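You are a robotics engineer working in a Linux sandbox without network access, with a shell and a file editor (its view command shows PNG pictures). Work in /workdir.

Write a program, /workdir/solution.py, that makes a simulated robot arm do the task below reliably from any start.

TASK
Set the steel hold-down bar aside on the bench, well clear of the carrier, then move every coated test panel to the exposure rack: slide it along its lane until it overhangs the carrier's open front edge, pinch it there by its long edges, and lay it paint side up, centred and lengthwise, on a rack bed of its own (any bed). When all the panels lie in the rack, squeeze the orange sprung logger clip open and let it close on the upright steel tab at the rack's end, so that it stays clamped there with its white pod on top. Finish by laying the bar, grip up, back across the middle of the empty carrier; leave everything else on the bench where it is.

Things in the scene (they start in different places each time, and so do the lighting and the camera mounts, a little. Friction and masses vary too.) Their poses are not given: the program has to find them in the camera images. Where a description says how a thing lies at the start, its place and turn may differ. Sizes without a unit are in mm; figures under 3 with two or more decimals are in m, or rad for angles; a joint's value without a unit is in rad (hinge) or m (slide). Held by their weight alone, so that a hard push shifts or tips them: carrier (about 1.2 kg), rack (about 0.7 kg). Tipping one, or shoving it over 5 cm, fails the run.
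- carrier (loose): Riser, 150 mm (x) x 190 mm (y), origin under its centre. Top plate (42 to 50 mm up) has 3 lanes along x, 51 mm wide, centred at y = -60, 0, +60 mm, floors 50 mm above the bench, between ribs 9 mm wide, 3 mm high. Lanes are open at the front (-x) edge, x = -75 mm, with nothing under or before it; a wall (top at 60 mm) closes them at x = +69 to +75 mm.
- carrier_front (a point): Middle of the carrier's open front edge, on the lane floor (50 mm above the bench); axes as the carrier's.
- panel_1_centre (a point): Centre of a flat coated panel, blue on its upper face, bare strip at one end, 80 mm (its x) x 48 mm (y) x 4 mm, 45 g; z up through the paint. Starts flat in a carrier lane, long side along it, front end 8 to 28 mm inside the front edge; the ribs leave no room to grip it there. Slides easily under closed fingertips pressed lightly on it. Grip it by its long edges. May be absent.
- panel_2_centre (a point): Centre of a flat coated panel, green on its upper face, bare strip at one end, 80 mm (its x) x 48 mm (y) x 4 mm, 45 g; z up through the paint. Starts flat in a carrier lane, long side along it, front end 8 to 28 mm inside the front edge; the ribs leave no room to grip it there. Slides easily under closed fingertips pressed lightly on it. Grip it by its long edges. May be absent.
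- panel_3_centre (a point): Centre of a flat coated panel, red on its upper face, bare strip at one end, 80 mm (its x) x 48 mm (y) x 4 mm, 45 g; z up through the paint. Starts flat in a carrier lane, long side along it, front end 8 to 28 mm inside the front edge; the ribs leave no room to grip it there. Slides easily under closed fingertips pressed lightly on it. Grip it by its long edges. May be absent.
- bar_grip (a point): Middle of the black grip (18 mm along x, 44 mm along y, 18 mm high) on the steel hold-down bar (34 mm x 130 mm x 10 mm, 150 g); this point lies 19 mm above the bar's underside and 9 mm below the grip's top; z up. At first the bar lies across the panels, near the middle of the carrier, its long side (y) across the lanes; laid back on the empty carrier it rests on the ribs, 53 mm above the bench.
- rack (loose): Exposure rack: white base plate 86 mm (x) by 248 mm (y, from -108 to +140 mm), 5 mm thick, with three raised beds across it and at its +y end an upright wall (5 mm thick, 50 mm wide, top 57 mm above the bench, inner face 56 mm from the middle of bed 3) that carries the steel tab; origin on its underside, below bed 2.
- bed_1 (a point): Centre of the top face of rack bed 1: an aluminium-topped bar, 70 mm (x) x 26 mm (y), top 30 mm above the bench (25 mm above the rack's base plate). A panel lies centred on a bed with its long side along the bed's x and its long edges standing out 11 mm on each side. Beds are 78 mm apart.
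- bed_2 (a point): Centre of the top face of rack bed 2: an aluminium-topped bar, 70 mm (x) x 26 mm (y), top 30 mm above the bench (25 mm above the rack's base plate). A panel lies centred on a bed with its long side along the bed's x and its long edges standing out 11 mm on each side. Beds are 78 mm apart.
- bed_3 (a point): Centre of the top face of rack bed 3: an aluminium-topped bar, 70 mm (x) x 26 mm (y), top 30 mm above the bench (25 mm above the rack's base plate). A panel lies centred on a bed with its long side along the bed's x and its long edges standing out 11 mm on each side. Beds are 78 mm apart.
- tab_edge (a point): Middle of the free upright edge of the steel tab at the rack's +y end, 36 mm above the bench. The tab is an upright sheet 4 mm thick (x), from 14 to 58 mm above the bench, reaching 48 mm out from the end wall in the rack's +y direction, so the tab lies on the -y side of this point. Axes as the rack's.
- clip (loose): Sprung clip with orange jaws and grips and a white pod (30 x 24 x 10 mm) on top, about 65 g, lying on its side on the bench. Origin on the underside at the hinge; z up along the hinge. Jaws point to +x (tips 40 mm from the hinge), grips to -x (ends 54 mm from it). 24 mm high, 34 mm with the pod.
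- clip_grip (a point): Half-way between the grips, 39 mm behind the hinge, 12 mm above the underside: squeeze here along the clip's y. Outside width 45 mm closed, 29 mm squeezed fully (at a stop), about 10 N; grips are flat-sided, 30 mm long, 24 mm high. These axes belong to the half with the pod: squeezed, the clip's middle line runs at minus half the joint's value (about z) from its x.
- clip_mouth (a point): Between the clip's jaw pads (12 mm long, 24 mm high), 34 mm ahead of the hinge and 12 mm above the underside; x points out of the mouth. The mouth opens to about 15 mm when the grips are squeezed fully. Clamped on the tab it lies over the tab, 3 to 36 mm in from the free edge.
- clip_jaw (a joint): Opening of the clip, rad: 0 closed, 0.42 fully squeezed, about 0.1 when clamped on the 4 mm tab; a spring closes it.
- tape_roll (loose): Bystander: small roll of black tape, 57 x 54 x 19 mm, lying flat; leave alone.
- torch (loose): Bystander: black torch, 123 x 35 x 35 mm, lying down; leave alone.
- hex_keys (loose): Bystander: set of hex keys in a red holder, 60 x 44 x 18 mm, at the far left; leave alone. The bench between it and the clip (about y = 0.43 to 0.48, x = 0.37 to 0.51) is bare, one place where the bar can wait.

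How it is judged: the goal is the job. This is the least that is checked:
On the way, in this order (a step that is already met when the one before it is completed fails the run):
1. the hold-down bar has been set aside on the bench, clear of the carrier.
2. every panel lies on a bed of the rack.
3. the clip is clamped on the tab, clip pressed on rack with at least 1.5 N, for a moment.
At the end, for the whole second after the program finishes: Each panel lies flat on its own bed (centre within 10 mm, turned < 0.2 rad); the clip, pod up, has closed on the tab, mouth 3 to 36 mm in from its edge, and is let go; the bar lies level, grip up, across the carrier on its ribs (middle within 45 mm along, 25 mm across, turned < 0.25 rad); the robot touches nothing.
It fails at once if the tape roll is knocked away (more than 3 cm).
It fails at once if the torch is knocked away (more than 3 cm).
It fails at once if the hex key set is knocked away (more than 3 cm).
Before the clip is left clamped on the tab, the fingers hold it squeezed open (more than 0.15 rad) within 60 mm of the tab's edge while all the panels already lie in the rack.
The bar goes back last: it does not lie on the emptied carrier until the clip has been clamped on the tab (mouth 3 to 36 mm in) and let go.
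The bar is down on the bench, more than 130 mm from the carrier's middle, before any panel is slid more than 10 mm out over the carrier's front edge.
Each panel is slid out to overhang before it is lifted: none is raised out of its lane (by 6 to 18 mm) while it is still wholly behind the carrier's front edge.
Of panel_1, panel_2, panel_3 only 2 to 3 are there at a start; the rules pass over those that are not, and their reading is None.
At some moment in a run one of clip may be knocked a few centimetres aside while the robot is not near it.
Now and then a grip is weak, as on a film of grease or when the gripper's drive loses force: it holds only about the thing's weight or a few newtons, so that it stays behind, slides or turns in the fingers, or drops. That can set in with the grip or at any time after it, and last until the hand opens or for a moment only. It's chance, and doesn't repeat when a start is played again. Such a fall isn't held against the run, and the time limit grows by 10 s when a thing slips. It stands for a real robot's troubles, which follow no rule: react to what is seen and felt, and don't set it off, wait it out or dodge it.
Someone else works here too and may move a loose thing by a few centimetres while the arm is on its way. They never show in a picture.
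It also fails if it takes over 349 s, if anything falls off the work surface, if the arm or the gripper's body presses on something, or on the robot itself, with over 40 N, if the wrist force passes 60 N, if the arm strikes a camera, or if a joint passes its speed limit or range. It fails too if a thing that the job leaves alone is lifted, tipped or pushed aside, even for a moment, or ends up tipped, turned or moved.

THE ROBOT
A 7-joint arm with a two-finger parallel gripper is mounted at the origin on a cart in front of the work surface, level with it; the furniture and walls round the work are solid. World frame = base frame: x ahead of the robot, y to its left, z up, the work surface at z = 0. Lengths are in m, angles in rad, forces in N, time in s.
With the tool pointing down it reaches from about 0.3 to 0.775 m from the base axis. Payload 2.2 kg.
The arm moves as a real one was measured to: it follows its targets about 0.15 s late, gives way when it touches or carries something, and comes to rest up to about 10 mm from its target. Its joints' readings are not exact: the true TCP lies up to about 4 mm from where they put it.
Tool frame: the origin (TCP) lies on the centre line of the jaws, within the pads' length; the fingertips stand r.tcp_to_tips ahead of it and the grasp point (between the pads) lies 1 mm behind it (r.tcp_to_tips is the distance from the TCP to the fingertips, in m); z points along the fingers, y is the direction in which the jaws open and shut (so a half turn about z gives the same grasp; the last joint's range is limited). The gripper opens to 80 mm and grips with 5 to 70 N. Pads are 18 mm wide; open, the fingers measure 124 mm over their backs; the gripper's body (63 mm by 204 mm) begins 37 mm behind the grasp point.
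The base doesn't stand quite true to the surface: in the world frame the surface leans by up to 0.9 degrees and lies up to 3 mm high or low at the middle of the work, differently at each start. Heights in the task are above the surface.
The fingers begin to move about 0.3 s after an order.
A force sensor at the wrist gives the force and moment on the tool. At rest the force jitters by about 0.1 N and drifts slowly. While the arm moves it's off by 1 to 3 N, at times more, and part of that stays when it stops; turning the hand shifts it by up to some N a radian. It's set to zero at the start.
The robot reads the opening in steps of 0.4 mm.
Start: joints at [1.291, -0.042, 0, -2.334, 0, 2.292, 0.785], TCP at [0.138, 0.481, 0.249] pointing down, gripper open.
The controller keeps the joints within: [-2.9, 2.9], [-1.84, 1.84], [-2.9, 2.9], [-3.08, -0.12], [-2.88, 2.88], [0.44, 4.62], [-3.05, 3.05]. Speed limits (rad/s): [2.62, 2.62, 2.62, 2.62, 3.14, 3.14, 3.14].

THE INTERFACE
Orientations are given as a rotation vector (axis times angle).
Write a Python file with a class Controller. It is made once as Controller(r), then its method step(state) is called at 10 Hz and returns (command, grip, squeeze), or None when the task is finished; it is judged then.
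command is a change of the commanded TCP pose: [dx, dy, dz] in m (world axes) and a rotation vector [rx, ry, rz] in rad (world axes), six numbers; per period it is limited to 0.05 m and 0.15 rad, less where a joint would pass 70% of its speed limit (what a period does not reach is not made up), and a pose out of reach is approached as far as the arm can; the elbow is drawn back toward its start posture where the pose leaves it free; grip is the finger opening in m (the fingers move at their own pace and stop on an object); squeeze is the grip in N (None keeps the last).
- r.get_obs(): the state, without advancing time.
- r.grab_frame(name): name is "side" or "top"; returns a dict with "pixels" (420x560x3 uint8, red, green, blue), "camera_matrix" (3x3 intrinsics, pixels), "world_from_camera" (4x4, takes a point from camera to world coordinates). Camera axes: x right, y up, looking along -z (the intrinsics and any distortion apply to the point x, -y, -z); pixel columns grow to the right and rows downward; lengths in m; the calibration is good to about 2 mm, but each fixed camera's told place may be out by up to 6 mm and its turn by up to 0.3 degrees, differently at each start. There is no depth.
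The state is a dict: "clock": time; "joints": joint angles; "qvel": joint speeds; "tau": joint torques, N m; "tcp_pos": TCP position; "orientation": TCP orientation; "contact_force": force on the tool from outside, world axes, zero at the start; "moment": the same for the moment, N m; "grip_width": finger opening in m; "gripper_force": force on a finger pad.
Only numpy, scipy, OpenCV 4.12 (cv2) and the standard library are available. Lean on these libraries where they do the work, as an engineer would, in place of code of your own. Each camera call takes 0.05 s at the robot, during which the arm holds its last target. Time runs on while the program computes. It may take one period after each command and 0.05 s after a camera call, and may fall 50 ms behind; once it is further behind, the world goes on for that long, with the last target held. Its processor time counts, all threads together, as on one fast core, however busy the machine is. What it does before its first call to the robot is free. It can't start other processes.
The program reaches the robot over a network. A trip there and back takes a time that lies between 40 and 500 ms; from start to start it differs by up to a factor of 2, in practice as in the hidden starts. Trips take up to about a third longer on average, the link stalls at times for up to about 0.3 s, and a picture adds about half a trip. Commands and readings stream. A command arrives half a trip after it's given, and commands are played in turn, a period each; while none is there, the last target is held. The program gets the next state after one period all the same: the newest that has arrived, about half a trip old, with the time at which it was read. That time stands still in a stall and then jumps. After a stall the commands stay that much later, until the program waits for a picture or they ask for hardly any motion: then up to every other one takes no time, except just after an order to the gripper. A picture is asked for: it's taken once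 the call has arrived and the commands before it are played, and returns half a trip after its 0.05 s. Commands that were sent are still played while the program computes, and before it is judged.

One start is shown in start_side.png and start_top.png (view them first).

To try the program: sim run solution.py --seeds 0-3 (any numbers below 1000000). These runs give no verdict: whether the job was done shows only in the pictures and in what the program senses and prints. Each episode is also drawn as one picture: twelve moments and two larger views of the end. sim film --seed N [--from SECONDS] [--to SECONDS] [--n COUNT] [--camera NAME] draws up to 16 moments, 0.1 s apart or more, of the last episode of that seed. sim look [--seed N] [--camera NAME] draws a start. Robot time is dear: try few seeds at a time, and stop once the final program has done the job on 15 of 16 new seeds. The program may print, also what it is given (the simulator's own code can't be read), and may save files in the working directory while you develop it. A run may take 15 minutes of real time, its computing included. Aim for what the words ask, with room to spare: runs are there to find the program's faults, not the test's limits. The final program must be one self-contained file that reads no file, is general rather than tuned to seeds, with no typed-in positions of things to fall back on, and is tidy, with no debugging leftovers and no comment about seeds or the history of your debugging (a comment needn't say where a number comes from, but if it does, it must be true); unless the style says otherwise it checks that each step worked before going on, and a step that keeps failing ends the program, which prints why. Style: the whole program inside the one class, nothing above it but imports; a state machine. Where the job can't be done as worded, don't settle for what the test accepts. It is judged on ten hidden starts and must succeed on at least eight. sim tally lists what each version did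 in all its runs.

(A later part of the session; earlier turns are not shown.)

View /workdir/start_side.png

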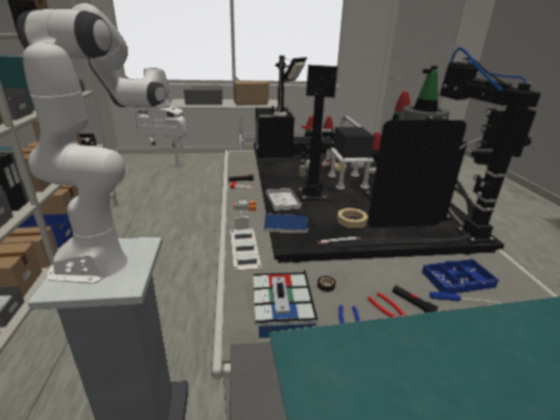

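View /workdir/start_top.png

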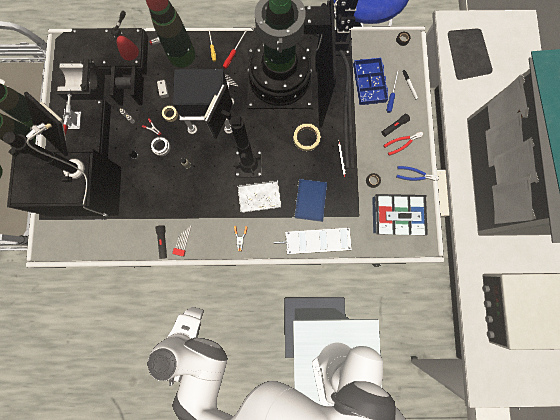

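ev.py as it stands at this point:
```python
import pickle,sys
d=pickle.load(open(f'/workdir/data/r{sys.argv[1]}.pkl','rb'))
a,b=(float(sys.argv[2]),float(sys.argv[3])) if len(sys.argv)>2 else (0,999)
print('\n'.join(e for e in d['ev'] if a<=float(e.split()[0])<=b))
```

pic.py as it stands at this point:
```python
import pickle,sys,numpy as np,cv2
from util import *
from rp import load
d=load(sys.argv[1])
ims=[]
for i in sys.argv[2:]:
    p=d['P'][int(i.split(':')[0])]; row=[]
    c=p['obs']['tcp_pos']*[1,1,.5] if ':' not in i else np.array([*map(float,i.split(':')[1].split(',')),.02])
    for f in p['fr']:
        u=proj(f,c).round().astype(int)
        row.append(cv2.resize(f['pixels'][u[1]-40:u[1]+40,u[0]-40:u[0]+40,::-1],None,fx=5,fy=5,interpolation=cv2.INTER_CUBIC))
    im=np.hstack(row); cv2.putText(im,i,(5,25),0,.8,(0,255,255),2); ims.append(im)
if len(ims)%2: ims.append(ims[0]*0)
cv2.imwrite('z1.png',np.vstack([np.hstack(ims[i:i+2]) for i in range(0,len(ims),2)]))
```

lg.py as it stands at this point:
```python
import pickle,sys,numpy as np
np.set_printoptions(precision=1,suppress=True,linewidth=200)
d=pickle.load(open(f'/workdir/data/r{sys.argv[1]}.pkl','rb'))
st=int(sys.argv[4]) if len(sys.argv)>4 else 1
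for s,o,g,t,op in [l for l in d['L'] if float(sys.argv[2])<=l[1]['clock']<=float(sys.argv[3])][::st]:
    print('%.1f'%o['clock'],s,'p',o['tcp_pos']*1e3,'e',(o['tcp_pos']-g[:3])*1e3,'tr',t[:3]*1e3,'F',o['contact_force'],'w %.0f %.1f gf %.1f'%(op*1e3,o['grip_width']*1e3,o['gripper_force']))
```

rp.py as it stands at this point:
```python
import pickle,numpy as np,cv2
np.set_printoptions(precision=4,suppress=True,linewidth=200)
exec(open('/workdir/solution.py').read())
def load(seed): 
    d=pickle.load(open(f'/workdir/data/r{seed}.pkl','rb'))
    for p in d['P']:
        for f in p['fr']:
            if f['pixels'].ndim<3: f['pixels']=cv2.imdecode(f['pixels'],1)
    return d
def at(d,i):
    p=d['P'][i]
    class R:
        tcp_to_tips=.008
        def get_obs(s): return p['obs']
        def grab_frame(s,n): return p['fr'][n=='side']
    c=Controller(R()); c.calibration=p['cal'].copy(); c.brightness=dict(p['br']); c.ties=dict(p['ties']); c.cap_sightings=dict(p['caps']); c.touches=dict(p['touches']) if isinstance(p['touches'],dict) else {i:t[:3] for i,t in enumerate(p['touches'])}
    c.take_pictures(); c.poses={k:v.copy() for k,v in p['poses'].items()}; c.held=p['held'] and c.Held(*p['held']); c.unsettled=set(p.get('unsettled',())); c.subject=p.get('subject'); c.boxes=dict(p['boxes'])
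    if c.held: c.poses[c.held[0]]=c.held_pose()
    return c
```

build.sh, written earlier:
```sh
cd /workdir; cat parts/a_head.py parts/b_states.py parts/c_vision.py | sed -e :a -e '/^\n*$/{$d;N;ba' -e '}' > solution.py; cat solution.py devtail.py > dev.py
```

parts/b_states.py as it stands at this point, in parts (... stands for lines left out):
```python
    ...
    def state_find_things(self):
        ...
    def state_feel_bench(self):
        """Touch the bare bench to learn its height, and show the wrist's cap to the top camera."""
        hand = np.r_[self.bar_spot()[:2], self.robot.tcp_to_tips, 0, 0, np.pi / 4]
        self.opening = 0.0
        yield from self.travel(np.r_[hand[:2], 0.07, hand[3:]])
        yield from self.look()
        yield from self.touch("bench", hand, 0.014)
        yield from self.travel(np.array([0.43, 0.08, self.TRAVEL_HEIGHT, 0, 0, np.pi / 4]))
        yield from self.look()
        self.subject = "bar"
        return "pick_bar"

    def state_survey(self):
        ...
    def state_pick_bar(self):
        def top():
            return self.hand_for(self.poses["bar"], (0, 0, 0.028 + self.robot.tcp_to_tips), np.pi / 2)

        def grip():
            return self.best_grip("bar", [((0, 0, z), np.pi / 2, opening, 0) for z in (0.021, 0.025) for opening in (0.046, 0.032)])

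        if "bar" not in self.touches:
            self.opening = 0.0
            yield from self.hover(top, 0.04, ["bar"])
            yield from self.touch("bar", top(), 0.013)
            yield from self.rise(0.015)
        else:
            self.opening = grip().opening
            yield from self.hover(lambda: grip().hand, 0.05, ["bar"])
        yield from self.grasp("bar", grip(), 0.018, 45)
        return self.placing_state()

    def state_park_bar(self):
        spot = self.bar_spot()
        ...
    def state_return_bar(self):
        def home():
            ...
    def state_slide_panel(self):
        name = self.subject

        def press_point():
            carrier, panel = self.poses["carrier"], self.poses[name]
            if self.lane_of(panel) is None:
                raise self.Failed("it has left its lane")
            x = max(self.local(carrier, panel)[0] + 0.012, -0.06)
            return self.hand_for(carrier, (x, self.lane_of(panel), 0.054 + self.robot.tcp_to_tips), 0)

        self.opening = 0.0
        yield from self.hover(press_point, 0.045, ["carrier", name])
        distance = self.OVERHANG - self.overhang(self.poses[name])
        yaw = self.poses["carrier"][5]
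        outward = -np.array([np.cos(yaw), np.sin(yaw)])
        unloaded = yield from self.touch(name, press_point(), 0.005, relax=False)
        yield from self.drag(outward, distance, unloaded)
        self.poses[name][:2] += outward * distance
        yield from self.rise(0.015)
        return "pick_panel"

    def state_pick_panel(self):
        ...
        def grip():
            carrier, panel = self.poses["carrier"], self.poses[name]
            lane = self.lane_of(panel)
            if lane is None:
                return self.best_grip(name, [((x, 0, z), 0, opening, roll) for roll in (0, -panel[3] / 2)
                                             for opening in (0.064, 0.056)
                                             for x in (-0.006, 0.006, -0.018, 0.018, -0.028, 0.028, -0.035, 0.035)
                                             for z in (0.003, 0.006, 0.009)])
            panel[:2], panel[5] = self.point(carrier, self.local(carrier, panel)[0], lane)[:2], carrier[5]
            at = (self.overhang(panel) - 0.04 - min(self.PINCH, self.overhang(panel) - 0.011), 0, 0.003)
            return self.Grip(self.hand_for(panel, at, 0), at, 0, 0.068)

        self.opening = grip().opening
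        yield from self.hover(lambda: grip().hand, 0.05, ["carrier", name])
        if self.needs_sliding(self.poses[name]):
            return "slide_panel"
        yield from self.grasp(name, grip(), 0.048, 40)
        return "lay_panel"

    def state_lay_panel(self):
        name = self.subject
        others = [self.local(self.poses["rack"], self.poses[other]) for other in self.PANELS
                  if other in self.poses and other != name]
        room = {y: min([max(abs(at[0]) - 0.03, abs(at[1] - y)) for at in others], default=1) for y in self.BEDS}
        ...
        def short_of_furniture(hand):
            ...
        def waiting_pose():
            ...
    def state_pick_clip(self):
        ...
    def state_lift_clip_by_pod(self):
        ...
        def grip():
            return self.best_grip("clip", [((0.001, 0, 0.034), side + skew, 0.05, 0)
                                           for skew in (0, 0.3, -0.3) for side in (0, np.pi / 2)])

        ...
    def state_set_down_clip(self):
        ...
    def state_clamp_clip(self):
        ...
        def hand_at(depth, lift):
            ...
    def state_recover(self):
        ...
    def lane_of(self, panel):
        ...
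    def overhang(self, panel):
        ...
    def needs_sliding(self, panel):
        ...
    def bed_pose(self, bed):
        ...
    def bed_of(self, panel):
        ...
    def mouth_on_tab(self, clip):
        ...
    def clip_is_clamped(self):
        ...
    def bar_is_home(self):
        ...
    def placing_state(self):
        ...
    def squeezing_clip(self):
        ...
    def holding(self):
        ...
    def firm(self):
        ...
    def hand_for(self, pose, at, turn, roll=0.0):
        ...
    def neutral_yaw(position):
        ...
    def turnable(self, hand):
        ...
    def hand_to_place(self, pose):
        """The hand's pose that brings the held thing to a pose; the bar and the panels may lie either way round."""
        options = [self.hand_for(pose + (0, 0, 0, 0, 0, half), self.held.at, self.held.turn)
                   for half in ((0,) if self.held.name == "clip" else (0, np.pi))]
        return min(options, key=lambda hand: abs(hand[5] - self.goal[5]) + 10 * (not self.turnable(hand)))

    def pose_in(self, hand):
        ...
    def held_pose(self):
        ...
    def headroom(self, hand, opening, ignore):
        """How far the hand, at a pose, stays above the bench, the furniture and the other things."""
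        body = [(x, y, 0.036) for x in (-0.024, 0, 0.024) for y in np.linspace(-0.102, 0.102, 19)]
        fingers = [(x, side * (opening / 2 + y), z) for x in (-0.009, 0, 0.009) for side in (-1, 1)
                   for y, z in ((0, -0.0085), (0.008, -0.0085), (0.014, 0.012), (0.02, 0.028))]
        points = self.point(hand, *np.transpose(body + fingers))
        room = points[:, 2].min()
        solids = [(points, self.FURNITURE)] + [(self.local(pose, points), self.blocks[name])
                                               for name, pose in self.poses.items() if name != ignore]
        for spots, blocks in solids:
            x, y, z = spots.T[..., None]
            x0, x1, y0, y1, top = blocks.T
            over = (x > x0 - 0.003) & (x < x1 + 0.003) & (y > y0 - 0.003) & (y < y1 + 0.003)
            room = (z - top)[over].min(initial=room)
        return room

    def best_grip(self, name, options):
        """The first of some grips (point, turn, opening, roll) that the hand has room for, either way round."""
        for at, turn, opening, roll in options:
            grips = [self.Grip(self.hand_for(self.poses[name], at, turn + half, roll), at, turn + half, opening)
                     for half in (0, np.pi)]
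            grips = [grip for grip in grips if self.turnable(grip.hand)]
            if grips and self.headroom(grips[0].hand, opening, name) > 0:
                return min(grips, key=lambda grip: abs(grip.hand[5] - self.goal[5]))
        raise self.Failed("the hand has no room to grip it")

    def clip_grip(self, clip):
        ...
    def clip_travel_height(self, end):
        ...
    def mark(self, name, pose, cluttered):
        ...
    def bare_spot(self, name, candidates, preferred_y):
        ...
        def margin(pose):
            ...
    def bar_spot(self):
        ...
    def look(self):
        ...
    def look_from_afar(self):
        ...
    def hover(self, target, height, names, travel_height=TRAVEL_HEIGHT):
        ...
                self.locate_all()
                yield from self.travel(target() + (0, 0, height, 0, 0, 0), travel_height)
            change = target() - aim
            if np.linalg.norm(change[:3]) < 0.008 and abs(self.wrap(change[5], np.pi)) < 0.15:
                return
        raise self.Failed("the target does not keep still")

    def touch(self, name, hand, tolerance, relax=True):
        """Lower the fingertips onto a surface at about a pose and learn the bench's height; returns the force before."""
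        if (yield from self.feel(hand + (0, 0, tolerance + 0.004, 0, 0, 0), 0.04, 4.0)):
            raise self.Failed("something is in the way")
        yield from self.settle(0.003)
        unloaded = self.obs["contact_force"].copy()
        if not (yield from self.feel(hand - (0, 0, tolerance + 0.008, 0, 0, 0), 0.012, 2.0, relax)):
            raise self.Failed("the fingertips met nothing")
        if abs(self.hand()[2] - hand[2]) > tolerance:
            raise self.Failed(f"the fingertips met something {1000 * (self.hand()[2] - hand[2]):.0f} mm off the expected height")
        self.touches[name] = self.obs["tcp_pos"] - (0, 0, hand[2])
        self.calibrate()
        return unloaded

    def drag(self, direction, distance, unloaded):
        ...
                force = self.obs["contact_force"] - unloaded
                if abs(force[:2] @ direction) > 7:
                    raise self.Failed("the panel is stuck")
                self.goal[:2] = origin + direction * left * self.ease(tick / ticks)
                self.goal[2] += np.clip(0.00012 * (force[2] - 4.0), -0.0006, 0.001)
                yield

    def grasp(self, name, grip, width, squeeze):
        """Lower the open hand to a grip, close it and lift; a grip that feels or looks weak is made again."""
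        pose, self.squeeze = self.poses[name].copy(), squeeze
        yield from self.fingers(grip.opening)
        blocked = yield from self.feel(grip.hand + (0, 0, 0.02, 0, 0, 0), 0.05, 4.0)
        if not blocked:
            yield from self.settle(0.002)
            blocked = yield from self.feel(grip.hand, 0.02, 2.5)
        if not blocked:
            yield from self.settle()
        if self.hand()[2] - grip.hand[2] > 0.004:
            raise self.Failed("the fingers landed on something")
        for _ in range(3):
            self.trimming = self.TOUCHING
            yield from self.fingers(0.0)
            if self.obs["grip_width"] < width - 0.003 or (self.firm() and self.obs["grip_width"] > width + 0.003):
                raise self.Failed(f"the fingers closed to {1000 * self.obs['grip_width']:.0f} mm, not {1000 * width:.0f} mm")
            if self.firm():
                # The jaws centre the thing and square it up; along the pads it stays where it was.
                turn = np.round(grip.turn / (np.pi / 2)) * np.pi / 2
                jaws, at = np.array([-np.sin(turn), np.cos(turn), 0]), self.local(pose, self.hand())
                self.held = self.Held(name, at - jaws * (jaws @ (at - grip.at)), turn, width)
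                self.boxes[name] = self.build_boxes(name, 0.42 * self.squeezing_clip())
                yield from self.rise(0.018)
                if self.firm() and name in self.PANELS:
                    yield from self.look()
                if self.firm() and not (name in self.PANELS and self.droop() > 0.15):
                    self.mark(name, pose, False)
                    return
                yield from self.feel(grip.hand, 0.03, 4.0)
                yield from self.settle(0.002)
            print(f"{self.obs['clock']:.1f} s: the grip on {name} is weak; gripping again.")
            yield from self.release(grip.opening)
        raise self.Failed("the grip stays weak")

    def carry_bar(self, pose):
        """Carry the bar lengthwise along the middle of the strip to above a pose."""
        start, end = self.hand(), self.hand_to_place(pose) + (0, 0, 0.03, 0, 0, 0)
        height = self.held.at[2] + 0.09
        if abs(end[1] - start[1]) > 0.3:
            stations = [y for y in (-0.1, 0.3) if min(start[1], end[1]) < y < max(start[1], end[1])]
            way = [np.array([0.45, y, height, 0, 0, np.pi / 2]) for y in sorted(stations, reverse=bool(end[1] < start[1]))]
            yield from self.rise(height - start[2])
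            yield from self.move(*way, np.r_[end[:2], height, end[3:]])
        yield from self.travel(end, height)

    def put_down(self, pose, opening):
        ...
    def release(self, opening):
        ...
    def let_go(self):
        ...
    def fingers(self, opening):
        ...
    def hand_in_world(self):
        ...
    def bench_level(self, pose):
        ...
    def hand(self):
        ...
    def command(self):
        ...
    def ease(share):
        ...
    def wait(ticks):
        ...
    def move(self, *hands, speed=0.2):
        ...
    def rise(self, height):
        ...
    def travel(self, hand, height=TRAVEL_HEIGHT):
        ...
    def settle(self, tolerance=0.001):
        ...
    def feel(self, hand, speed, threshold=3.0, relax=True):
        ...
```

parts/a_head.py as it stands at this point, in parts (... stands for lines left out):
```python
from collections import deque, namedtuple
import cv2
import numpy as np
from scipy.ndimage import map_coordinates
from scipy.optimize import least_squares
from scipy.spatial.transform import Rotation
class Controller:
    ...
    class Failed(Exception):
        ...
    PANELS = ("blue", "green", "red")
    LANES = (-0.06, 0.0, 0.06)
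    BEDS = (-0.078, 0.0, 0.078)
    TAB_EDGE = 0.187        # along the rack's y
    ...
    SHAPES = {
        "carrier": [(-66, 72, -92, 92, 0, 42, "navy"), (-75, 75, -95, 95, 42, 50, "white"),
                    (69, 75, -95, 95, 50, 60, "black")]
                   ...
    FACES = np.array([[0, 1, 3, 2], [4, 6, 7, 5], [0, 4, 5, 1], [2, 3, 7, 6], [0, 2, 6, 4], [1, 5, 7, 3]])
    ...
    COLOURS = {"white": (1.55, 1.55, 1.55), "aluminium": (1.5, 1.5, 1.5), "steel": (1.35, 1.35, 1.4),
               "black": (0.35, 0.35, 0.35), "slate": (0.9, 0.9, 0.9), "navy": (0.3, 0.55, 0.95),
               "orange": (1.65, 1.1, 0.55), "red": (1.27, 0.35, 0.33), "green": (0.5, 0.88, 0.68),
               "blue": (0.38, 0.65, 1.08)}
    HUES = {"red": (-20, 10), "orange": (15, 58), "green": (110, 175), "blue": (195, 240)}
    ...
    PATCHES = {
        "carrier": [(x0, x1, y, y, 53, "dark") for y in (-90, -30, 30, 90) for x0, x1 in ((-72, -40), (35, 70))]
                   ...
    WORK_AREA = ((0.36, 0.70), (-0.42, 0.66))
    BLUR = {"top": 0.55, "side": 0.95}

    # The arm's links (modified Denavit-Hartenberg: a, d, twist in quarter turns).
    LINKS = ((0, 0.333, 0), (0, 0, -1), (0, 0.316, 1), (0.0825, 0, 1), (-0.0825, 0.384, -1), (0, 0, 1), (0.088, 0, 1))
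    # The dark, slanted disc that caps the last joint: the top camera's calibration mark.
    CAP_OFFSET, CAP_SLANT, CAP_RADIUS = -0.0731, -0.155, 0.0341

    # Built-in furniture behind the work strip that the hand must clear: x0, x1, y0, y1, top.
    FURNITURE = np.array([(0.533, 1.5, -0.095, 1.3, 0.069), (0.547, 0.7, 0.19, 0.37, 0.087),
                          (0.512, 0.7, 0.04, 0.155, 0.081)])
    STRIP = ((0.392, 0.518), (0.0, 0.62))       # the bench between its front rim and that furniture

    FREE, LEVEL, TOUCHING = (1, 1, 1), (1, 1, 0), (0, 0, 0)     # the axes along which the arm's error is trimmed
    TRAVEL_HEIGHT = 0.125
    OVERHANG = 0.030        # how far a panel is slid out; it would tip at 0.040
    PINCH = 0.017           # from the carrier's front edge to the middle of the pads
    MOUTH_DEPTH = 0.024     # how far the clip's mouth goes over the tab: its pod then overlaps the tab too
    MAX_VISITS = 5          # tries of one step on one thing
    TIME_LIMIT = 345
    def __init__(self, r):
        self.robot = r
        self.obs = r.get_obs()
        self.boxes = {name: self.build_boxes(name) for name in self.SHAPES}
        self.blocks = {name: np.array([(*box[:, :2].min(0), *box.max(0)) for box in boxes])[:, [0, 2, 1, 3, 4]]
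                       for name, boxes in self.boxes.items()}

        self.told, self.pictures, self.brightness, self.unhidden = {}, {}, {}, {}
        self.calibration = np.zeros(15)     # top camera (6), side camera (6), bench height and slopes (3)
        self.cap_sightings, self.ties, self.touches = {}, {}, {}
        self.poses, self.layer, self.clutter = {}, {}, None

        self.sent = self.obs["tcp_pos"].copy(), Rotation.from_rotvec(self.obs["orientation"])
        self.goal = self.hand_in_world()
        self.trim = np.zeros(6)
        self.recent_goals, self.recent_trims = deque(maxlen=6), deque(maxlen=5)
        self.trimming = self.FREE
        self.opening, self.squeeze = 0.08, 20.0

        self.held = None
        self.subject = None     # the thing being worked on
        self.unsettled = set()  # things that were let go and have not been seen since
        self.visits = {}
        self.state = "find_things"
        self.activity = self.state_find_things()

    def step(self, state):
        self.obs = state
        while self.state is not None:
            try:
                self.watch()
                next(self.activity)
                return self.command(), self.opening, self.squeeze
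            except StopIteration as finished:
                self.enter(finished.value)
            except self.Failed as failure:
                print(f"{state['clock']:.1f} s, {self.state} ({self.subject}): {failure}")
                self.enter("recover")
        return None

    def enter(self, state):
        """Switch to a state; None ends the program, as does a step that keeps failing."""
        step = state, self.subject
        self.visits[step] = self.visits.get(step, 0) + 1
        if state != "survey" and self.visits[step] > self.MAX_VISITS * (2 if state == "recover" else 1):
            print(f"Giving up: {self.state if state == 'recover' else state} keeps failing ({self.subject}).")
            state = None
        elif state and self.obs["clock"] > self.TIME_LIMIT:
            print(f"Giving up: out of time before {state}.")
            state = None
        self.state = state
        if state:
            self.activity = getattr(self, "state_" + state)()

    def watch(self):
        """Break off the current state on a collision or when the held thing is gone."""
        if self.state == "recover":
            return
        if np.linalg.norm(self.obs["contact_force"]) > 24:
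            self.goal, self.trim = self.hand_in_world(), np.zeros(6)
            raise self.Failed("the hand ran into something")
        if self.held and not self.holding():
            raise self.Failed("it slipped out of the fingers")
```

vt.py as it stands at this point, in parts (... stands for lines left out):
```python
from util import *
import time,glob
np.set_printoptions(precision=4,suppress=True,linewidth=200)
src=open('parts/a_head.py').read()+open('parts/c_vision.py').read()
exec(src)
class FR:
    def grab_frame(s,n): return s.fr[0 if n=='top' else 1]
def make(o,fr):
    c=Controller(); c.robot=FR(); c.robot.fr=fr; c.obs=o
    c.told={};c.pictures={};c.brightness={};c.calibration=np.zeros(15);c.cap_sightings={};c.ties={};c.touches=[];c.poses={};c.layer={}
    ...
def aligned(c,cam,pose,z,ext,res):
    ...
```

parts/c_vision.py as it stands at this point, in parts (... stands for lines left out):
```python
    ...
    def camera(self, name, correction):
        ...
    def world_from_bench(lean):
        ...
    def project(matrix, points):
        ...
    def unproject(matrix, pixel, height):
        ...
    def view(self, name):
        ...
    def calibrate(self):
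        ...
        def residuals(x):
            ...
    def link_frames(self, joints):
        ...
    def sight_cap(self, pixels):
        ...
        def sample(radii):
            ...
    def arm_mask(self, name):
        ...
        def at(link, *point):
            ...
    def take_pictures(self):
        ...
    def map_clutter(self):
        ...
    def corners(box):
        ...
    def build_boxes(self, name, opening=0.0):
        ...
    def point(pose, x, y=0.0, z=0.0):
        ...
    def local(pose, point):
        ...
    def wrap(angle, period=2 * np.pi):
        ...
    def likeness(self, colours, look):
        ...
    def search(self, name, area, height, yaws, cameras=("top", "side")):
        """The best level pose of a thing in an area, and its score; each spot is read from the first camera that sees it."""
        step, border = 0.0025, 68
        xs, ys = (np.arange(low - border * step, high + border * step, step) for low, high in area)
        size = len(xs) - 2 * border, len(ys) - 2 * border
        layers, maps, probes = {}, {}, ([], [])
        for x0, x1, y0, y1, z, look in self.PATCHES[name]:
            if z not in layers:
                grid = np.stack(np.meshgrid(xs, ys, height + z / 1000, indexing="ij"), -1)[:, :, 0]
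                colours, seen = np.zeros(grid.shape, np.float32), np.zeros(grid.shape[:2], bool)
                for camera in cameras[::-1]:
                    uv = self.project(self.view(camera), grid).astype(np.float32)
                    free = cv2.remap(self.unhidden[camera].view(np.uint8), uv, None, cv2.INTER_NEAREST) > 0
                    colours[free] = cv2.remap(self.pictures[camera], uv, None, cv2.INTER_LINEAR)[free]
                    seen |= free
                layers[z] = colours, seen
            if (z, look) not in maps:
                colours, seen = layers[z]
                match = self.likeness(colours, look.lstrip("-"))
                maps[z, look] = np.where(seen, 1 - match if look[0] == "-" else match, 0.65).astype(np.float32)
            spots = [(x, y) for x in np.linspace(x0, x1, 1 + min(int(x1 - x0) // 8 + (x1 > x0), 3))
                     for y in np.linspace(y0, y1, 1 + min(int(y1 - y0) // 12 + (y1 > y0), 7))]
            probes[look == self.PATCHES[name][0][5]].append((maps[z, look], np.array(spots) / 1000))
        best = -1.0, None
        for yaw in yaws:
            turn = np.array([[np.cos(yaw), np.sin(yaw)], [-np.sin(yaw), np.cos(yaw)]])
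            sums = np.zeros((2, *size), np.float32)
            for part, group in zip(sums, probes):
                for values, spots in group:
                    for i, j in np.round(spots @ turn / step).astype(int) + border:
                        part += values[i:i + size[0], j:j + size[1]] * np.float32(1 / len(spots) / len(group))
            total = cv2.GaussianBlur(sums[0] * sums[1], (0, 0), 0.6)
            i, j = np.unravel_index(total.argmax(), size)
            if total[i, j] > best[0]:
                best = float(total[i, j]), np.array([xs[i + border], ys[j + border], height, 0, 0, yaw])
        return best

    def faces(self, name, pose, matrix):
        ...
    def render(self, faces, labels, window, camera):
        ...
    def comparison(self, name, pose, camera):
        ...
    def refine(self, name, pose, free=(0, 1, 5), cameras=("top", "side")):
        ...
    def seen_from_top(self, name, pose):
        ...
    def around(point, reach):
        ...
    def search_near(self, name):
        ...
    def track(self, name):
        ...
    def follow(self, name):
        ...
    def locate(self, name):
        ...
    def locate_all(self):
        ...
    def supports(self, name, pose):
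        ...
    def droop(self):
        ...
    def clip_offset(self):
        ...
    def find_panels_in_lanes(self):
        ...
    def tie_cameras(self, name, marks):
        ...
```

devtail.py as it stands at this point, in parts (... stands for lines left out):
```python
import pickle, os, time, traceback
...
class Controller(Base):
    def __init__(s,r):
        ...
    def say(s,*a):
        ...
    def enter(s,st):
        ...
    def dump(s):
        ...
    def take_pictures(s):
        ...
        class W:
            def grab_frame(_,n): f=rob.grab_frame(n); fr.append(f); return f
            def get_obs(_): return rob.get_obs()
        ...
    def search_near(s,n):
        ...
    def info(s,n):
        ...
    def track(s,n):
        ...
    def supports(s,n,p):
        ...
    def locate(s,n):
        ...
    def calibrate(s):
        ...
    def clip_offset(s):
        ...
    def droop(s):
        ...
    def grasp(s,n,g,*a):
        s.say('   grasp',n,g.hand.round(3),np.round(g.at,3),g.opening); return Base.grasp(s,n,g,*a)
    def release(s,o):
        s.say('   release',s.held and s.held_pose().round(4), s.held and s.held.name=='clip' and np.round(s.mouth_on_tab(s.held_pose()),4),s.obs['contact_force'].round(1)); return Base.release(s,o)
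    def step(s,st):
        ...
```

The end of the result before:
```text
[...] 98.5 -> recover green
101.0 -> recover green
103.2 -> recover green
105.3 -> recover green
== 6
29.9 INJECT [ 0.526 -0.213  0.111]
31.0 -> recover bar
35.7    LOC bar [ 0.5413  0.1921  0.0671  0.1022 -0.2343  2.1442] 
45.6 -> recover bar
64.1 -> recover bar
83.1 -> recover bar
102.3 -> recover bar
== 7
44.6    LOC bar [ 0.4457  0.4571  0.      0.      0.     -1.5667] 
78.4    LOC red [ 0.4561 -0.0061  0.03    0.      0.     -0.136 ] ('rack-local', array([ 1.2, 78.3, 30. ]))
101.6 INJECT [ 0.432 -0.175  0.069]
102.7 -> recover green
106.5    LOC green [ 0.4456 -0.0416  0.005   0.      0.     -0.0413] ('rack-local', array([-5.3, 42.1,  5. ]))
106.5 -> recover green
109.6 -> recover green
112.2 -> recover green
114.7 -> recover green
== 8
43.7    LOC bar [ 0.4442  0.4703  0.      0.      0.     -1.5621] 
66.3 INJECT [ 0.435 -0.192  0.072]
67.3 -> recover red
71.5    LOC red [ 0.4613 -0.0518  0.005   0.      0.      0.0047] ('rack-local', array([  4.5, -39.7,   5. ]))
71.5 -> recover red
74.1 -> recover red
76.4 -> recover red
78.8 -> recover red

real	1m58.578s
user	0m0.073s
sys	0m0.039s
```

```bash
cd /workdir; for s in 5 6 7 8; do python3 ev.py $s | grep -B12 -A3 -m2 'LOC' | tail -12 | cut -c1-140; done; python3 pic.py 5 15:.45,-.06; cp z1.png a.png; python3 pic.py 7 15:.45,-.04; cp z1.png b.png;python3 pic.py 8 10:.45,-.05; cp z1.png c.png; python3 pic.py 6 4:.48,-.13 4:.5,.19; python3 -c "
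import cv2,numpy as np
r=[cv2.imread(x+'.png') for x in 'abc']; z=cv2.imread('z1.png')
cv2.imwrite('z1.png',np.vstack([np.hstack([r[0][:,:800],r[1][:,:800]]),np.hstack([r[2][:,:800],z[:,:800]]),z[:,::-1][:,::-1]]))"
```

View /workdir/z1.png

```text
62.1    droop -0.000
62.1 -> lay_panel red
65.1 pic 8
68.6    release [ 0.4643  0.0854  0.0298 -0.0007 -0.0052 -0.106 ] False [-0.1 -0.9  4.8]
69.3 -> survey red
73.6 pic 9
73.6    track red True 1.00 top [ -0.1  -0.5 -14.5] ('rack-local', array([-0. , -0.6, 29.8]))
73.6    free fit red [ 0.4649  0.0848  0.0303 -0.0289 -0.0431 -0.1215]
73.6    LOC red [ 0.4641  0.0849  0.03    0.      0.     -0.1242] ('rack-local', array([-0. , -0.7, 30. ]))
73.6 -> slide_panel green
77.3 pic 10
77.3    track green True 0.78 side [ 0.4 -0.3 27.1] overhang -7.9
28.7 -> park_bar bar
29.9 INJECT [ 0.526 -0.213  0.111]
31.0 -> recover bar
31.6 -> survey bar
35.7 pic 4
35.7    track clip True 0.94 top [-1.2 15.9 93.5] 
35.7    track bar False 0.30 top [0. 0. 0.] 
35.7    free fit bar [ 0.5413  0.1921  0.0671  0.1022 -0.2343  2.1442]
35.7    LOC bar [ 0.5413  0.1921  0.0671  0.1022 -0.2343  2.1442] 
35.7 -> pick_bar bar
40.7 pic 5
40.7    track bar True 0.48 side [0. 0. 0.] 
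67.1    droop -0.013
67.1 -> lay_panel red
70.8 pic 8
73.9    release [ 0.4556 -0.0061  0.0295 -0.0017 -0.0043 -0.1091] False [-1.5 -1.2  5.2]
74.7 -> survey red
78.4 pic 9
78.4    track red True 1.00 top [  0.8   0.1 -27.3] ('rack-local', array([ 1.2, 78.2, 29.5]))
78.4    free fit red [ 0.4572 -0.0063  0.0297 -0.0142 -0.0706 -0.1307]
78.4    LOC red [ 0.4561 -0.0061  0.03    0.      0.     -0.136 ] ('rack-local', array([ 1.2, 78.3, 30. ]))
78.4 -> slide_panel green
82.9 pic 10
82.9    track green True 0.76 side [ 0.5 -0.4 24.3] overhang -22.7
65.4    droop 0.012
65.4 -> lay_panel red
66.3 INJECT [ 0.435 -0.192  0.072]
67.3 -> recover red
67.9 -> survey red
71.5 pic 8
71.5    track red True 0.99 top [  0.9 -31.   44.1] ('rack-local', array([ -0.7, -29.2,  69.2]))
71.5    free fit red [ 0.4611 -0.0511  0.008  -0.0774  0.0228 -0.0019]
71.5    LOC red [ 0.4613 -0.0518  0.005   0.      0.      0.0047] ('rack-local', array([  4.5, -39.7,   5. ]))
71.5 -> pick_panel red
71.5 -> recover red
72.9 -> survey red
```

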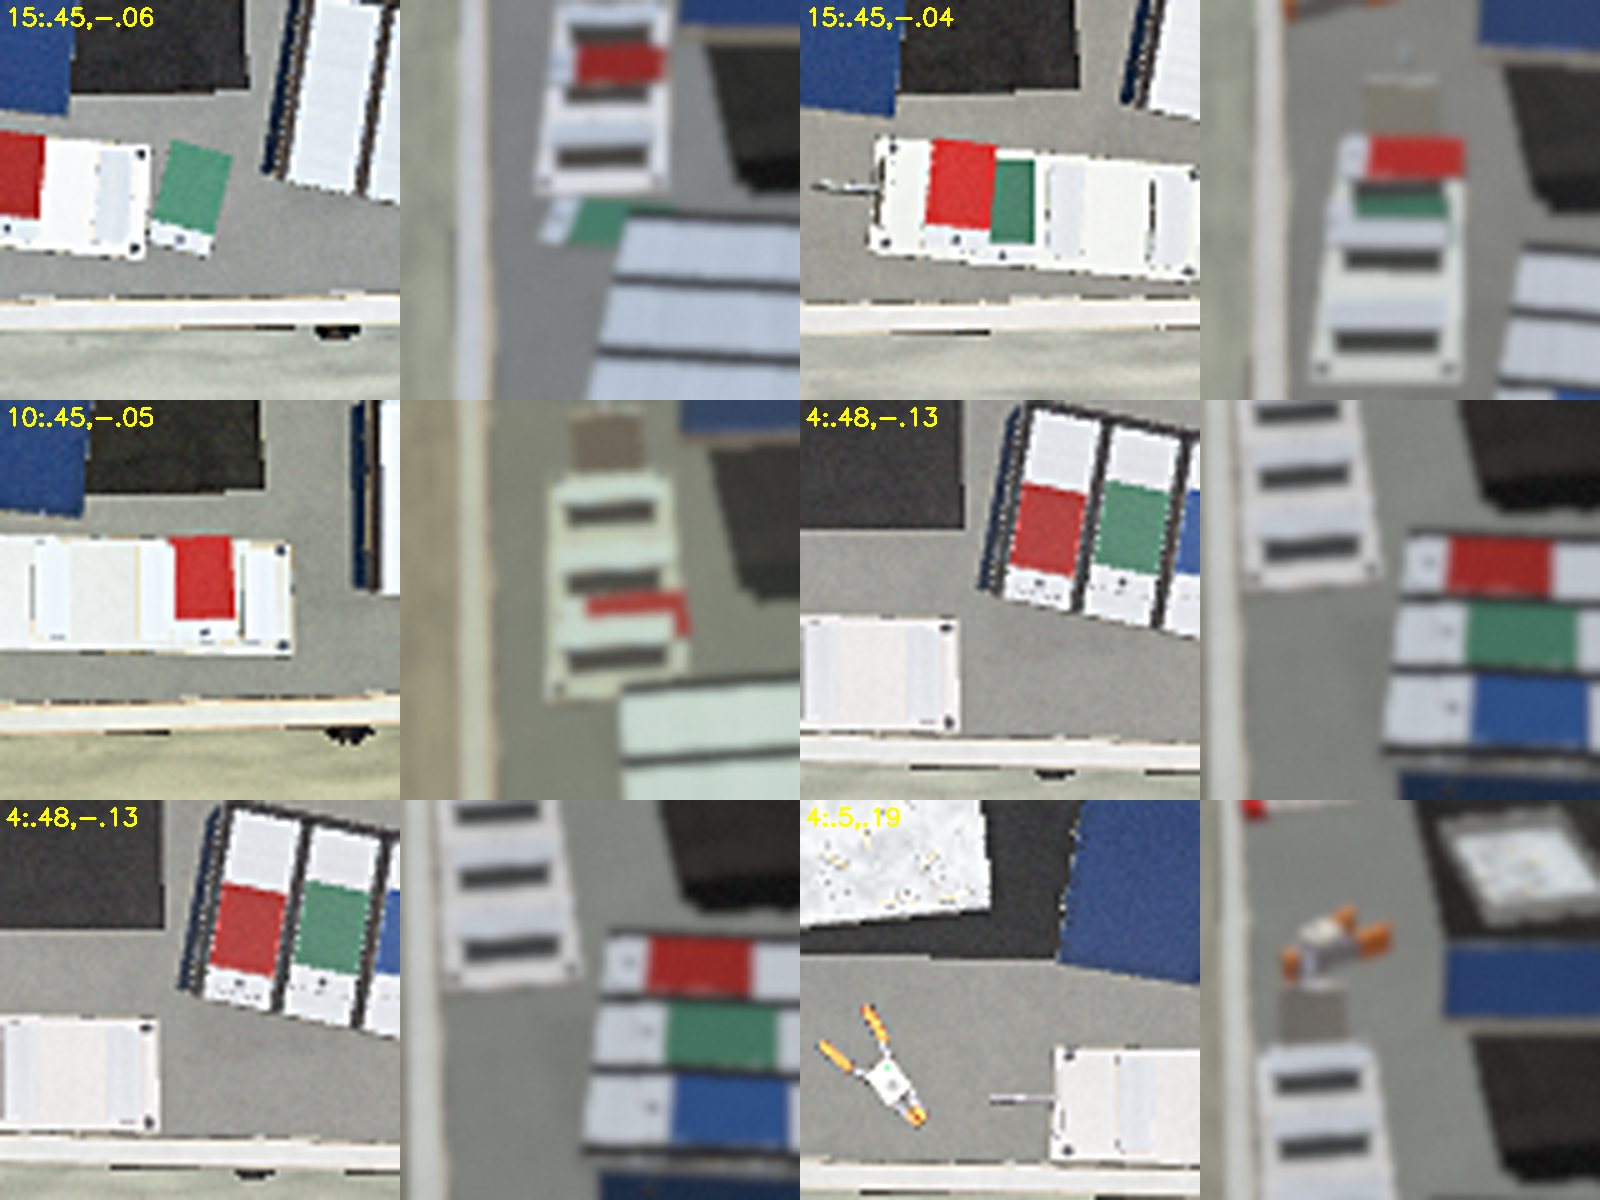

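```bash
cd /workdir; python3 pic.py 6 4:.44,.02 4:.5,-.25
```

View /workdir/z1.png

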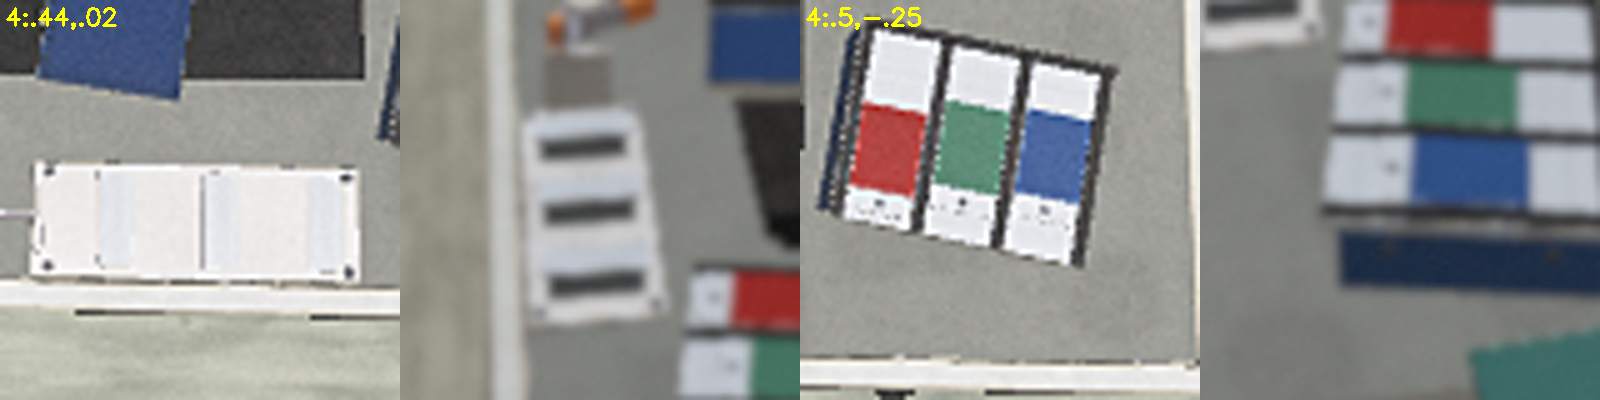

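```bash
cd /workdir; sim film --seed 6 --from 29.8 --to 32 --n 12; python3 lg.py 6 29.6 31.4; ls -t pics | head -1; cp pics/$(ls -t pics | head -1) z1.png
```

View /workdir/z1.png

```text
picture: /workdir/pics/part_3_6.png
29.6 park_bar p [ 531.3 -219.8  115.2] e [ 10.2 -14.5  -0. ] tr [-5.  -0.7  3.9] F [ 0.4  0.4 -1.8] w 0 17.8 gf 45.0
29.7 park_bar p [ 529.2 -218.7  113.4] e [ 13.4 -21.3  -1.9] tr [-4.4 -0.8  4.8] F [-0.3 -0.3 -1.7] w 0 17.8 gf 45.0
29.8 park_bar p [ 527.5 -216.7  111.8] e [ 18.2 -28.8  -3.5] tr [-4.4 -0.8  4.8] F [-0.  -0.3 -2. ] w 0 17.8 gf 45.0
29.9 park_bar p [ 525.6 -213.3  110.9] e [ 23.7 -36.4  -4.5] tr [-4.4 -0.8  4.8] F [-0.2  0.1 -1.6] w 0 17.8 gf 45.0
30.0 park_bar p [ 522.3 -207.5  111. ] e [ 28.7 -42.9  -4.4] tr [-4.4 -0.8  4.8] F [ 0.3  0.3 -2.1] w 0 17.8 gf 45.0
30.1 park_bar p [ 517.8 -200.3  111.9] e [ 33.4 -49.3  -3.6] tr [-4.4 -0.8  4.8] F [ 0.2 -0.8 -1.6] w 0 17.8 gf 45.0
30.2 park_bar p [ 511.4 -191.3  112.7] e [ 37.1 -55.2  -2.9] tr [-4.4 -0.8  4.8] F [-0.5  0.6 -0.5] w 0 17.8 gf 45.0
30.3 park_bar p [ 503.9 -180.5  113. ] e [ 40.3 -60.4  -2.6] tr [-4.4 -0.8  4.8] F [-0.4 -0.   0. ] w 0 17.8 gf 45.0
30.4 park_bar p [ 495.9 -168.1  112.8] e [ 43.9 -65.1  -2.9] tr [-4.4 -0.8  4.8] F [-2.  -1.  -1.3] w 0 18.1 gf 1.3
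30.5 park_bar p [ 487.5 -154.5  113.1] e [ 37.5 -72.7  -2.7] tr [-4.4 -0.8  4.8] F [-0.6 -1.5  0.8] w 0 19.3 gf 0.0
30.6 park_bar p [ 478.1 -139.7  113.6] e [ 28.1 -80.8  -2.3] tr [-4.4 -0.8  4.8] F [-0.8 -0.2 -0.4] w 0 19.7 gf 0.0
30.7 park_bar p [ 467.4 -123.8  113.8] e [ 17.4 -88.8  -2.2] tr [-4.4 -0.8  4.8] F [ 0.2 -0.  -1.3] w 0 19.7 gf 0.0
30.8 park_bar p [ 456.3 -106.6  113.7] e [  6.3 -96.4  -2.4] tr [-4.4 -0.8  4.8] F [ 0.1 -0.5 -1.4] w 0 19.3 gf 0.0
30.8 park_bar p [ 456.3 -106.6  113.7] e [   6.3 -122.    -2.5] tr [-4.4 -0.8  4.8] F [ 0.1 -0.5 -1.4] w 0 19.3 gf 0.0
31.0 recover p [447.3 -63.4 116.5] e [0. 0. 0.] tr [-4.4 -0.8  4.8] F [ 0.  -0.3  0.3] w 0 2.6 gf 0.0
31.1 recover p [447.2 -38.8 117.6] e [-0.1 24.6  1.1] tr [-4.4 -0.8  4.8] F [ 0.4 -1.3 -1. ] w 0 0.4 gf 0.0
31.2 recover p [447.  -16.6 117.7] e [-0.2 46.8  1.3] tr [-4.4 -0.8  4.8] F [-0.7  0.1 -0.8] w 0 0.4 gf 0.0
31.3 recover p [446.8   5.9 117.6] e [-0.5 69.3  1.1] tr [-4.4 -0.8  4.8] F [-1.9  5.1 -1. ] w 0 0.4 gf 0.0
part_3_6.png
```

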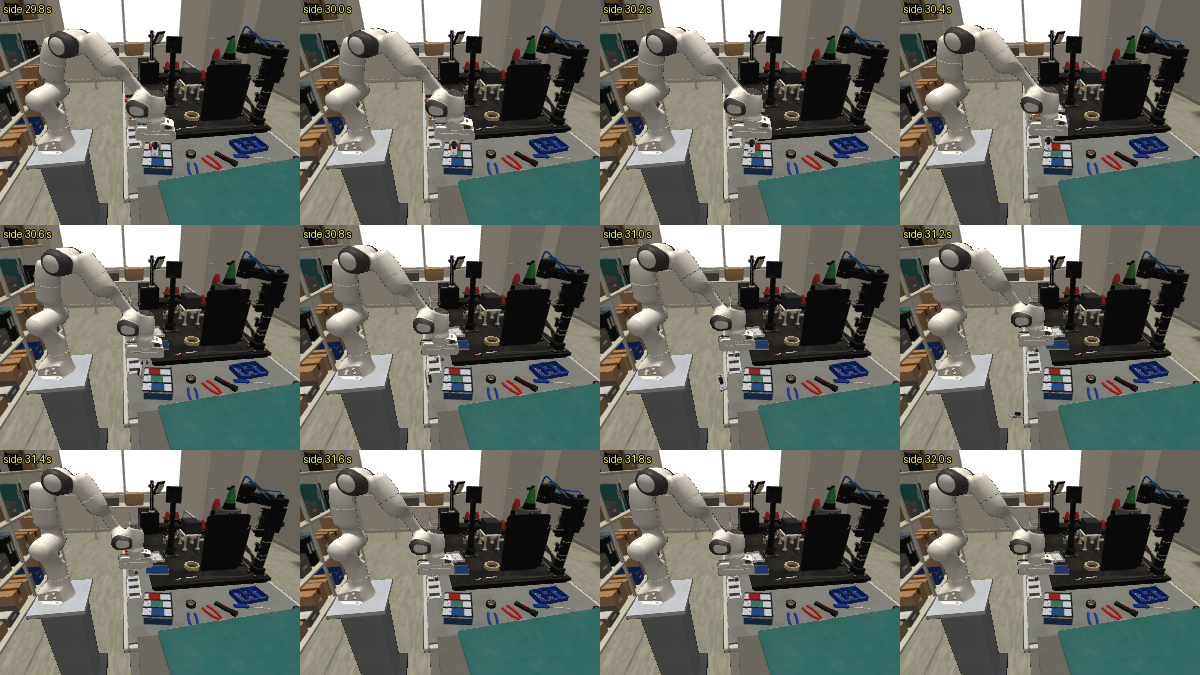

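```bash
cd /workdir; python3 - <<'E'
b=open('parts/b_states.py').read()
a=b.index('''            if lane is None:
                return self.best_grip(name'''); e=b.index('''            panel[:2], panel[5] =''')
b=b[:a]+'''            if lane is None:
                return self.required(self.stray_panel_grip(name, panel))
'''+b[e:]
b=b.replace('''        self.opening = grip().opening
        yield from self.hover(lambda: grip().hand, 0.05, ["carrier", name])
        if self.needs_sliding(self.poses[name]):
            return "slide_panel"
        yield from self.grasp(name, grip(), 0.048, 40)
        return "lay_panel"
''','''        if self.lane_of(self.poses[name]) is None and self.stray_panel_grip(name, self.poses[name]) is None:
            return "drag_panel_clear"
        self.opening = grip().opening
        yield from self.hover(lambda: grip().hand, 0.05, ["carrier", name])
        panel, rack = self.poses[name], self.poses["rack"]
        if self.needs_sliding(panel):
            return "slide_panel"
        way_out = self.point(rack, -0.082 - self.local(rack, panel)[0]) - rack[:3] if self.between_beds(panel) else None
        yield from self.grasp(name, grip(), 0.048, 40, way_out)
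        return "lay_panel"

    def state_drag_panel_clear(self):
        """A fallen panel lies where the fingers have no room: drag it to where they have."""
        name = self.subject
        hand, direction, distance = self.plan_drag(name)
        self.opening = 0.0
        yield from self.travel(hand + (0, 0, 0.06, 0, 0, 0))
        unloaded = yield from self.touch(hand, 0.009, relax=False)
        self.unsettled.add(name)
        yield from self.drag(direction, distance, unloaded)
        self.poses[name][:2] += direction * distance
        return "survey"
''')
b=b.replace('''            return self.best_grip("bar", [((0, 0, z), np.pi / 2, opening, 0) for z in (0.021, 0.025) for opening in (0.046, 0.032)])''','''            options = [((0, 0, z), np.pi / 2, opening, 0) for z in (0.021, 0.026) for opening in (0.046, 0.032)]
            options += [((0, 0, z), 0, 0.06, 0) for z in (0.021, 0.026)]
            return self.required(self.best_grip("bar", self.poses["bar"], options))''')
b=b.replace('''self.grasp("bar", grip(), 0.018, 45)''','''self.grasp("bar", grip(), 0.018 if abs(np.cos(grip().turn)) < 0.7 else 0.044, 45)''')
b=b.replace('''            return self.best_grip("clip", [((0.001, 0, 0.034), side + skew, 0.05, 0)
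                                           for skew in (0, 0.3, -0.3) for side in (0, np.pi / 2)])''','''            options = [((0.001, 0, 0.034), side + skew, 0.05, 0) for skew in (0, 0.3, -0.3) for side in (0, np.pi / 2)]
            return self.required(self.best_grip("clip", self.poses["clip"], options))''')
b=b.replace('def best_grip(self, name, options):','def best_grip(self, name, pose, options):').replace("self.Grip(self.hand_for(self.poses[name], at, turn + half, roll)","self.Grip(self.hand_for(pose, at, turn + half, roll)").replace('''either way round."""
        for at, turn''','''either way round, or None."""
        for at, turn''')
b=b.replace('''        raise self.Failed("the hand has no room to grip it")
''','''        return None

    def required(self, grip):
        if grip is None:
            raise self.Failed("the hand has no room to grip it")
        return grip

    def between_beds(self, panel):
        x, y, z = self.local(self.poses["rack"], panel)
        return abs(x) < 0.075 and -0.1 < y < 0.13 and z < 0.018

    def stray_panel_grip(self, name, panel, openings=(0.064, 0.057)):
        """A grip on the long edges of a panel that is not in a lane, or None."""
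        places = (-0.006, 0.006, -0.019, 0.019, -0.032, 0.032)
        if self.between_beds(panel):    # it can only be drawn out forward
            places = [x for x in places if self.local(self.poses["rack"], self.point(panel, x))[0] < -0.045]
        heights = (0.0092,) if panel[2] < 0.002 else (0.003, 0.006, 0.009)
        rolls = (0, -panel[3] / 2) if panel[3] else (0,)
        return self.best_grip(name, panel, [((x, 0, z), 0, opening, roll) for roll in rolls for opening in openings
                                            for x in places for z in heights])

    def plan_drag(self, name):
        """The shortest free drag that leaves a panel grippable: (the hand's pose to press at, direction, distance)."""
        panel = self.poses[name]
        outline = self.point(panel, *np.transpose([(x, y, 0.003) for x in np.linspace(-0.038, 0.038, 7) for y in (-0.022, 0, 0.022)]))
        presses = [self.hand_for(np.r_[self.point(panel, x, y, 0.004), 0, 0, yaw], (0, 0, self.robot.tcp_to_tips), 0, roll)
                   for roll in (0, 0.3, -0.3) for x, y in ((0, 0), (0, 0.01), (0, -0.01), (-0.018, 0), (0.018, 0))
                   for yaw in (0, 0.8, -0.8, np.pi / 2)]
        presses = [hand for hand in presses if self.turnable(hand) and self.headroom(hand, 0.002, name) > 0]
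        angles = self.poses["rack"][5] + np.pi + np.array([0, 1, -1, 2, -2, 3, -3, 4, -4, 5, -5, 6]) * np.pi / 6
        directions = [np.array([np.cos(angle), np.sin(angle), 0]) for angle in angles]
        for distance in np.arange(0.012, 0.13, 0.012):
            directions = [way for way in directions if panel[0] + way[0] * distance > 0.378
                          and not self.inside_something(outline + way * distance, name)]
            for way in directions:
                # Dragging is not exact, so the panel must be grippable a little short of the aim as well.
                ends = [np.r_[panel[:3] + way * reach, 0, 0, panel[5]] for reach in (distance, distance - 0.006)]
                for end in ends:
                    end[2] = self.supports(name, end)[0]
                if all(self.stray_panel_grip(name, end, (0.06,)) for end in ends):
                    for hand in presses:
                        if all(self.headroom(hand + np.r_[way * distance * share, 0, 0, 0], 0.002, name) > 0 for share in (0.5, 1)):
                            return hand, way[:2], distance
        raise self.Failed("it can neither be gripped nor dragged clear")
''')
a=b.index('''        room = points[:, 2].min()'''); e=b.index("    def best_grip")
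b=b[:a]+'''        room = points[:, 2].min()
        for (x, y, z), (x0, x1, y0, y1, _, top) in self.against_solids(points, ignore):
            over = (x > x0 - 0.003) & (x < x1 + 0.003) & (y > y0 - 0.003) & (y < y1 + 0.003)
            room = (z - top)[over].min(initial=room)
        return room

    def inside_something(self, points, ignore):
        return any(((x > x0) & (x < x1) & (y > y0) & (y < y1) & (z > z0 - 0.002) & (z < z1)).any()
                   for (x, y, z), (x0, x1, y0, y1, z0, z1) in self.against_solids(points, ignore))

    def against_solids(self, points, ignore):
        """For the furniture and each thing but one: some points in its frame, and the bounds of its boxes."""
        yield points.T[..., None], self.FURNITURE.T
        for name, pose in self.poses.items():
            if name != ignore:
                yield self.local(pose, points).T[..., None], self.blocks[name].T

'''+b[e:]
b=b.replace('''    def touch(self, name, hand, tolerance, relax=True):
        """Lower the fingertips onto a surface at about a pose and learn the bench's height; returns the force before."""''','''    def touch(self, hand, tolerance, landmark=None, relax=True):
        """Lower the fingertips onto a surface at about a pose; returns the force before they met it.

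        A landmark is a surface of known height, which tells the height of the bench.
        """''')
b=b.replace('''        self.touches[name] = self.obs["tcp_pos"] - (0, 0, hand[2])
        self.calibrate()
''','''        if landmark:
            self.touches[landmark] = self.obs["tcp_pos"] - (0, 0, hand[2])
            self.calibrate()
''')
b=b.replace('self.touch("bench", hand, 0.014)','self.touch(hand, 0.014, "bench")').replace('self.touch("bar", top(), 0.013)','self.touch(top(), 0.013, "bar")').replace('self.touch(name, press_point(), 0.005, relax=False)','self.touch(press_point(), 0.005, name, relax=False)')
b=b.replace("def grasp(self, name, grip, width, squeeze):","def grasp(self, name, grip, width, squeeze, way_out=None):")
b=b.replace('''                yield from self.rise(0.018)
''','''                if way_out is not None:
                    yield from self.rise(0.008)
                    if (yield from self.feel(self.hand() + np.r_[way_out, 0, 0, 0], 0.03)):
                        raise self.Failed("it is caught between the beds")
                    return
                yield from self.rise(0.018)
''')
b=b.replace("height = self.held.at[2] + 0.09","height = self.held.at[2] + 0.083")
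b=b.replace('''        if abs(end[1] - start[1]) > 0.3:
            stations''','''        if abs(end[1] - start[1]) > 0.15:
            stations''')
b=b.replace("np.array([0.45, y, height, 0, 0, np.pi / 2]) for y","np.array([0.45, y, height, 0, 0, yaw]) for y").replace("            stations = [","            yaw = self.hand_to_place(np.array([0.45, 0.1, 0, 0, 0, 0]))[5]\n            stations = [")
open('parts/b_states.py','w').write(b)
h=open('parts/a_head.py').read()
h=h.replace("x0, x1, y0, y1, top.","x0, x1, y0, y1, z0, z1.").replace('''(0.533, 1.5, -0.095, 1.3, 0.069), (0.547, 0.7, 0.19, 0.37, 0.087),
                          (0.512, 0.7, 0.04, 0.155, 0.081)''','''(0.533, 1.5, -0.095, 1.3, 0, 0.069), (0.547, 0.7, 0.19, 0.37, 0.069, 0.087),
                          (0.512, 0.7, 0.04, 0.155, 0.069, 0.081)''')
h=h.replace('''{name: np.array([(*box[:, :2].min(0), *box.max(0)) for box in boxes])[:, [0, 2, 1, 3, 4]]
''','''{name: np.stack([boxes.min(1), boxes.max(1)], -1).reshape(-1, 6)
''')
open('parts/a_head.py','w').write(h)
v=open('parts/c_vision.py').read()
v=v.replace('''        best = -1.0, None
''','''        on_bench = (xs[border:-border, None] < self.FURNITURE[0, 0] - 0.01) | (ys[border:-border] < self.FURNITURE[0, 2])
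        best = -1.0, None
''').replace("(0, 0), 0.6)","(0, 0), 0.6) * on_bench")
open('parts/c_vision.py','w').write(v)
d=open('devtail.py').read()
d=d.replace("    def release(","    def plan_drag(s,n):\n        r=Base.plan_drag(s,n); s.say('   DRAG',r[0].round(3),r[1].round(2),r[2]); return r\n    def release(")
open('devtail.py','w').write(d)
E
bash build.sh; python3 - <<'E'
from rp import *
import time
for s,i,n in ((5,15,'green'),(7,15,'green'),(8,10,'red')):
    c=at(load(s),i); c.goal=c.hand_in_world(); t=time.time()
    try: print(s,c.poses[n],c.stray_panel_grip(n,c.poses[n]),c.plan_drag(n),time.time()-t)
    except c.Failed as e: print(s,e,time.time()-t,c.poses)
c=at(load(6),4)
try: c.locate('bar'); print(c.poses['bar'])
except c.Failed as e: print(e)
E
```

```text
5 [ 0.4545 -0.0552  0.      0.      0.     -0.2922] None (array([ 0.4373, -0.05  ,  0.012 ,  0.    ,  0.    , -0.8   ]), array([-0.9146, -0.4044]), np.float64(0.024)) 0.05721306800842285
7 [ 0.4457 -0.0417  0.005   0.      0.     -0.0412] None (array([ 0.4277, -0.0409,  0.017 ,  0.    ,  0.    ,  1.5708]), array([-0.9938,  0.1109]), np.float64(0.024)) 0.05130815505981445
8 [ 0.4614 -0.0518  0.005   0.      0.      0.0036] None (array([ 0.4614, -0.0518,  0.017 ,  0.    ,  0.    ,  0.    ]), array([-0.9984,  0.0557]), np.float64(0.036000000000000004)) 0.035968780517578125
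[ 0.4115  0.6424  0.0007 -0.1319  0.4486  1.092 ]
```

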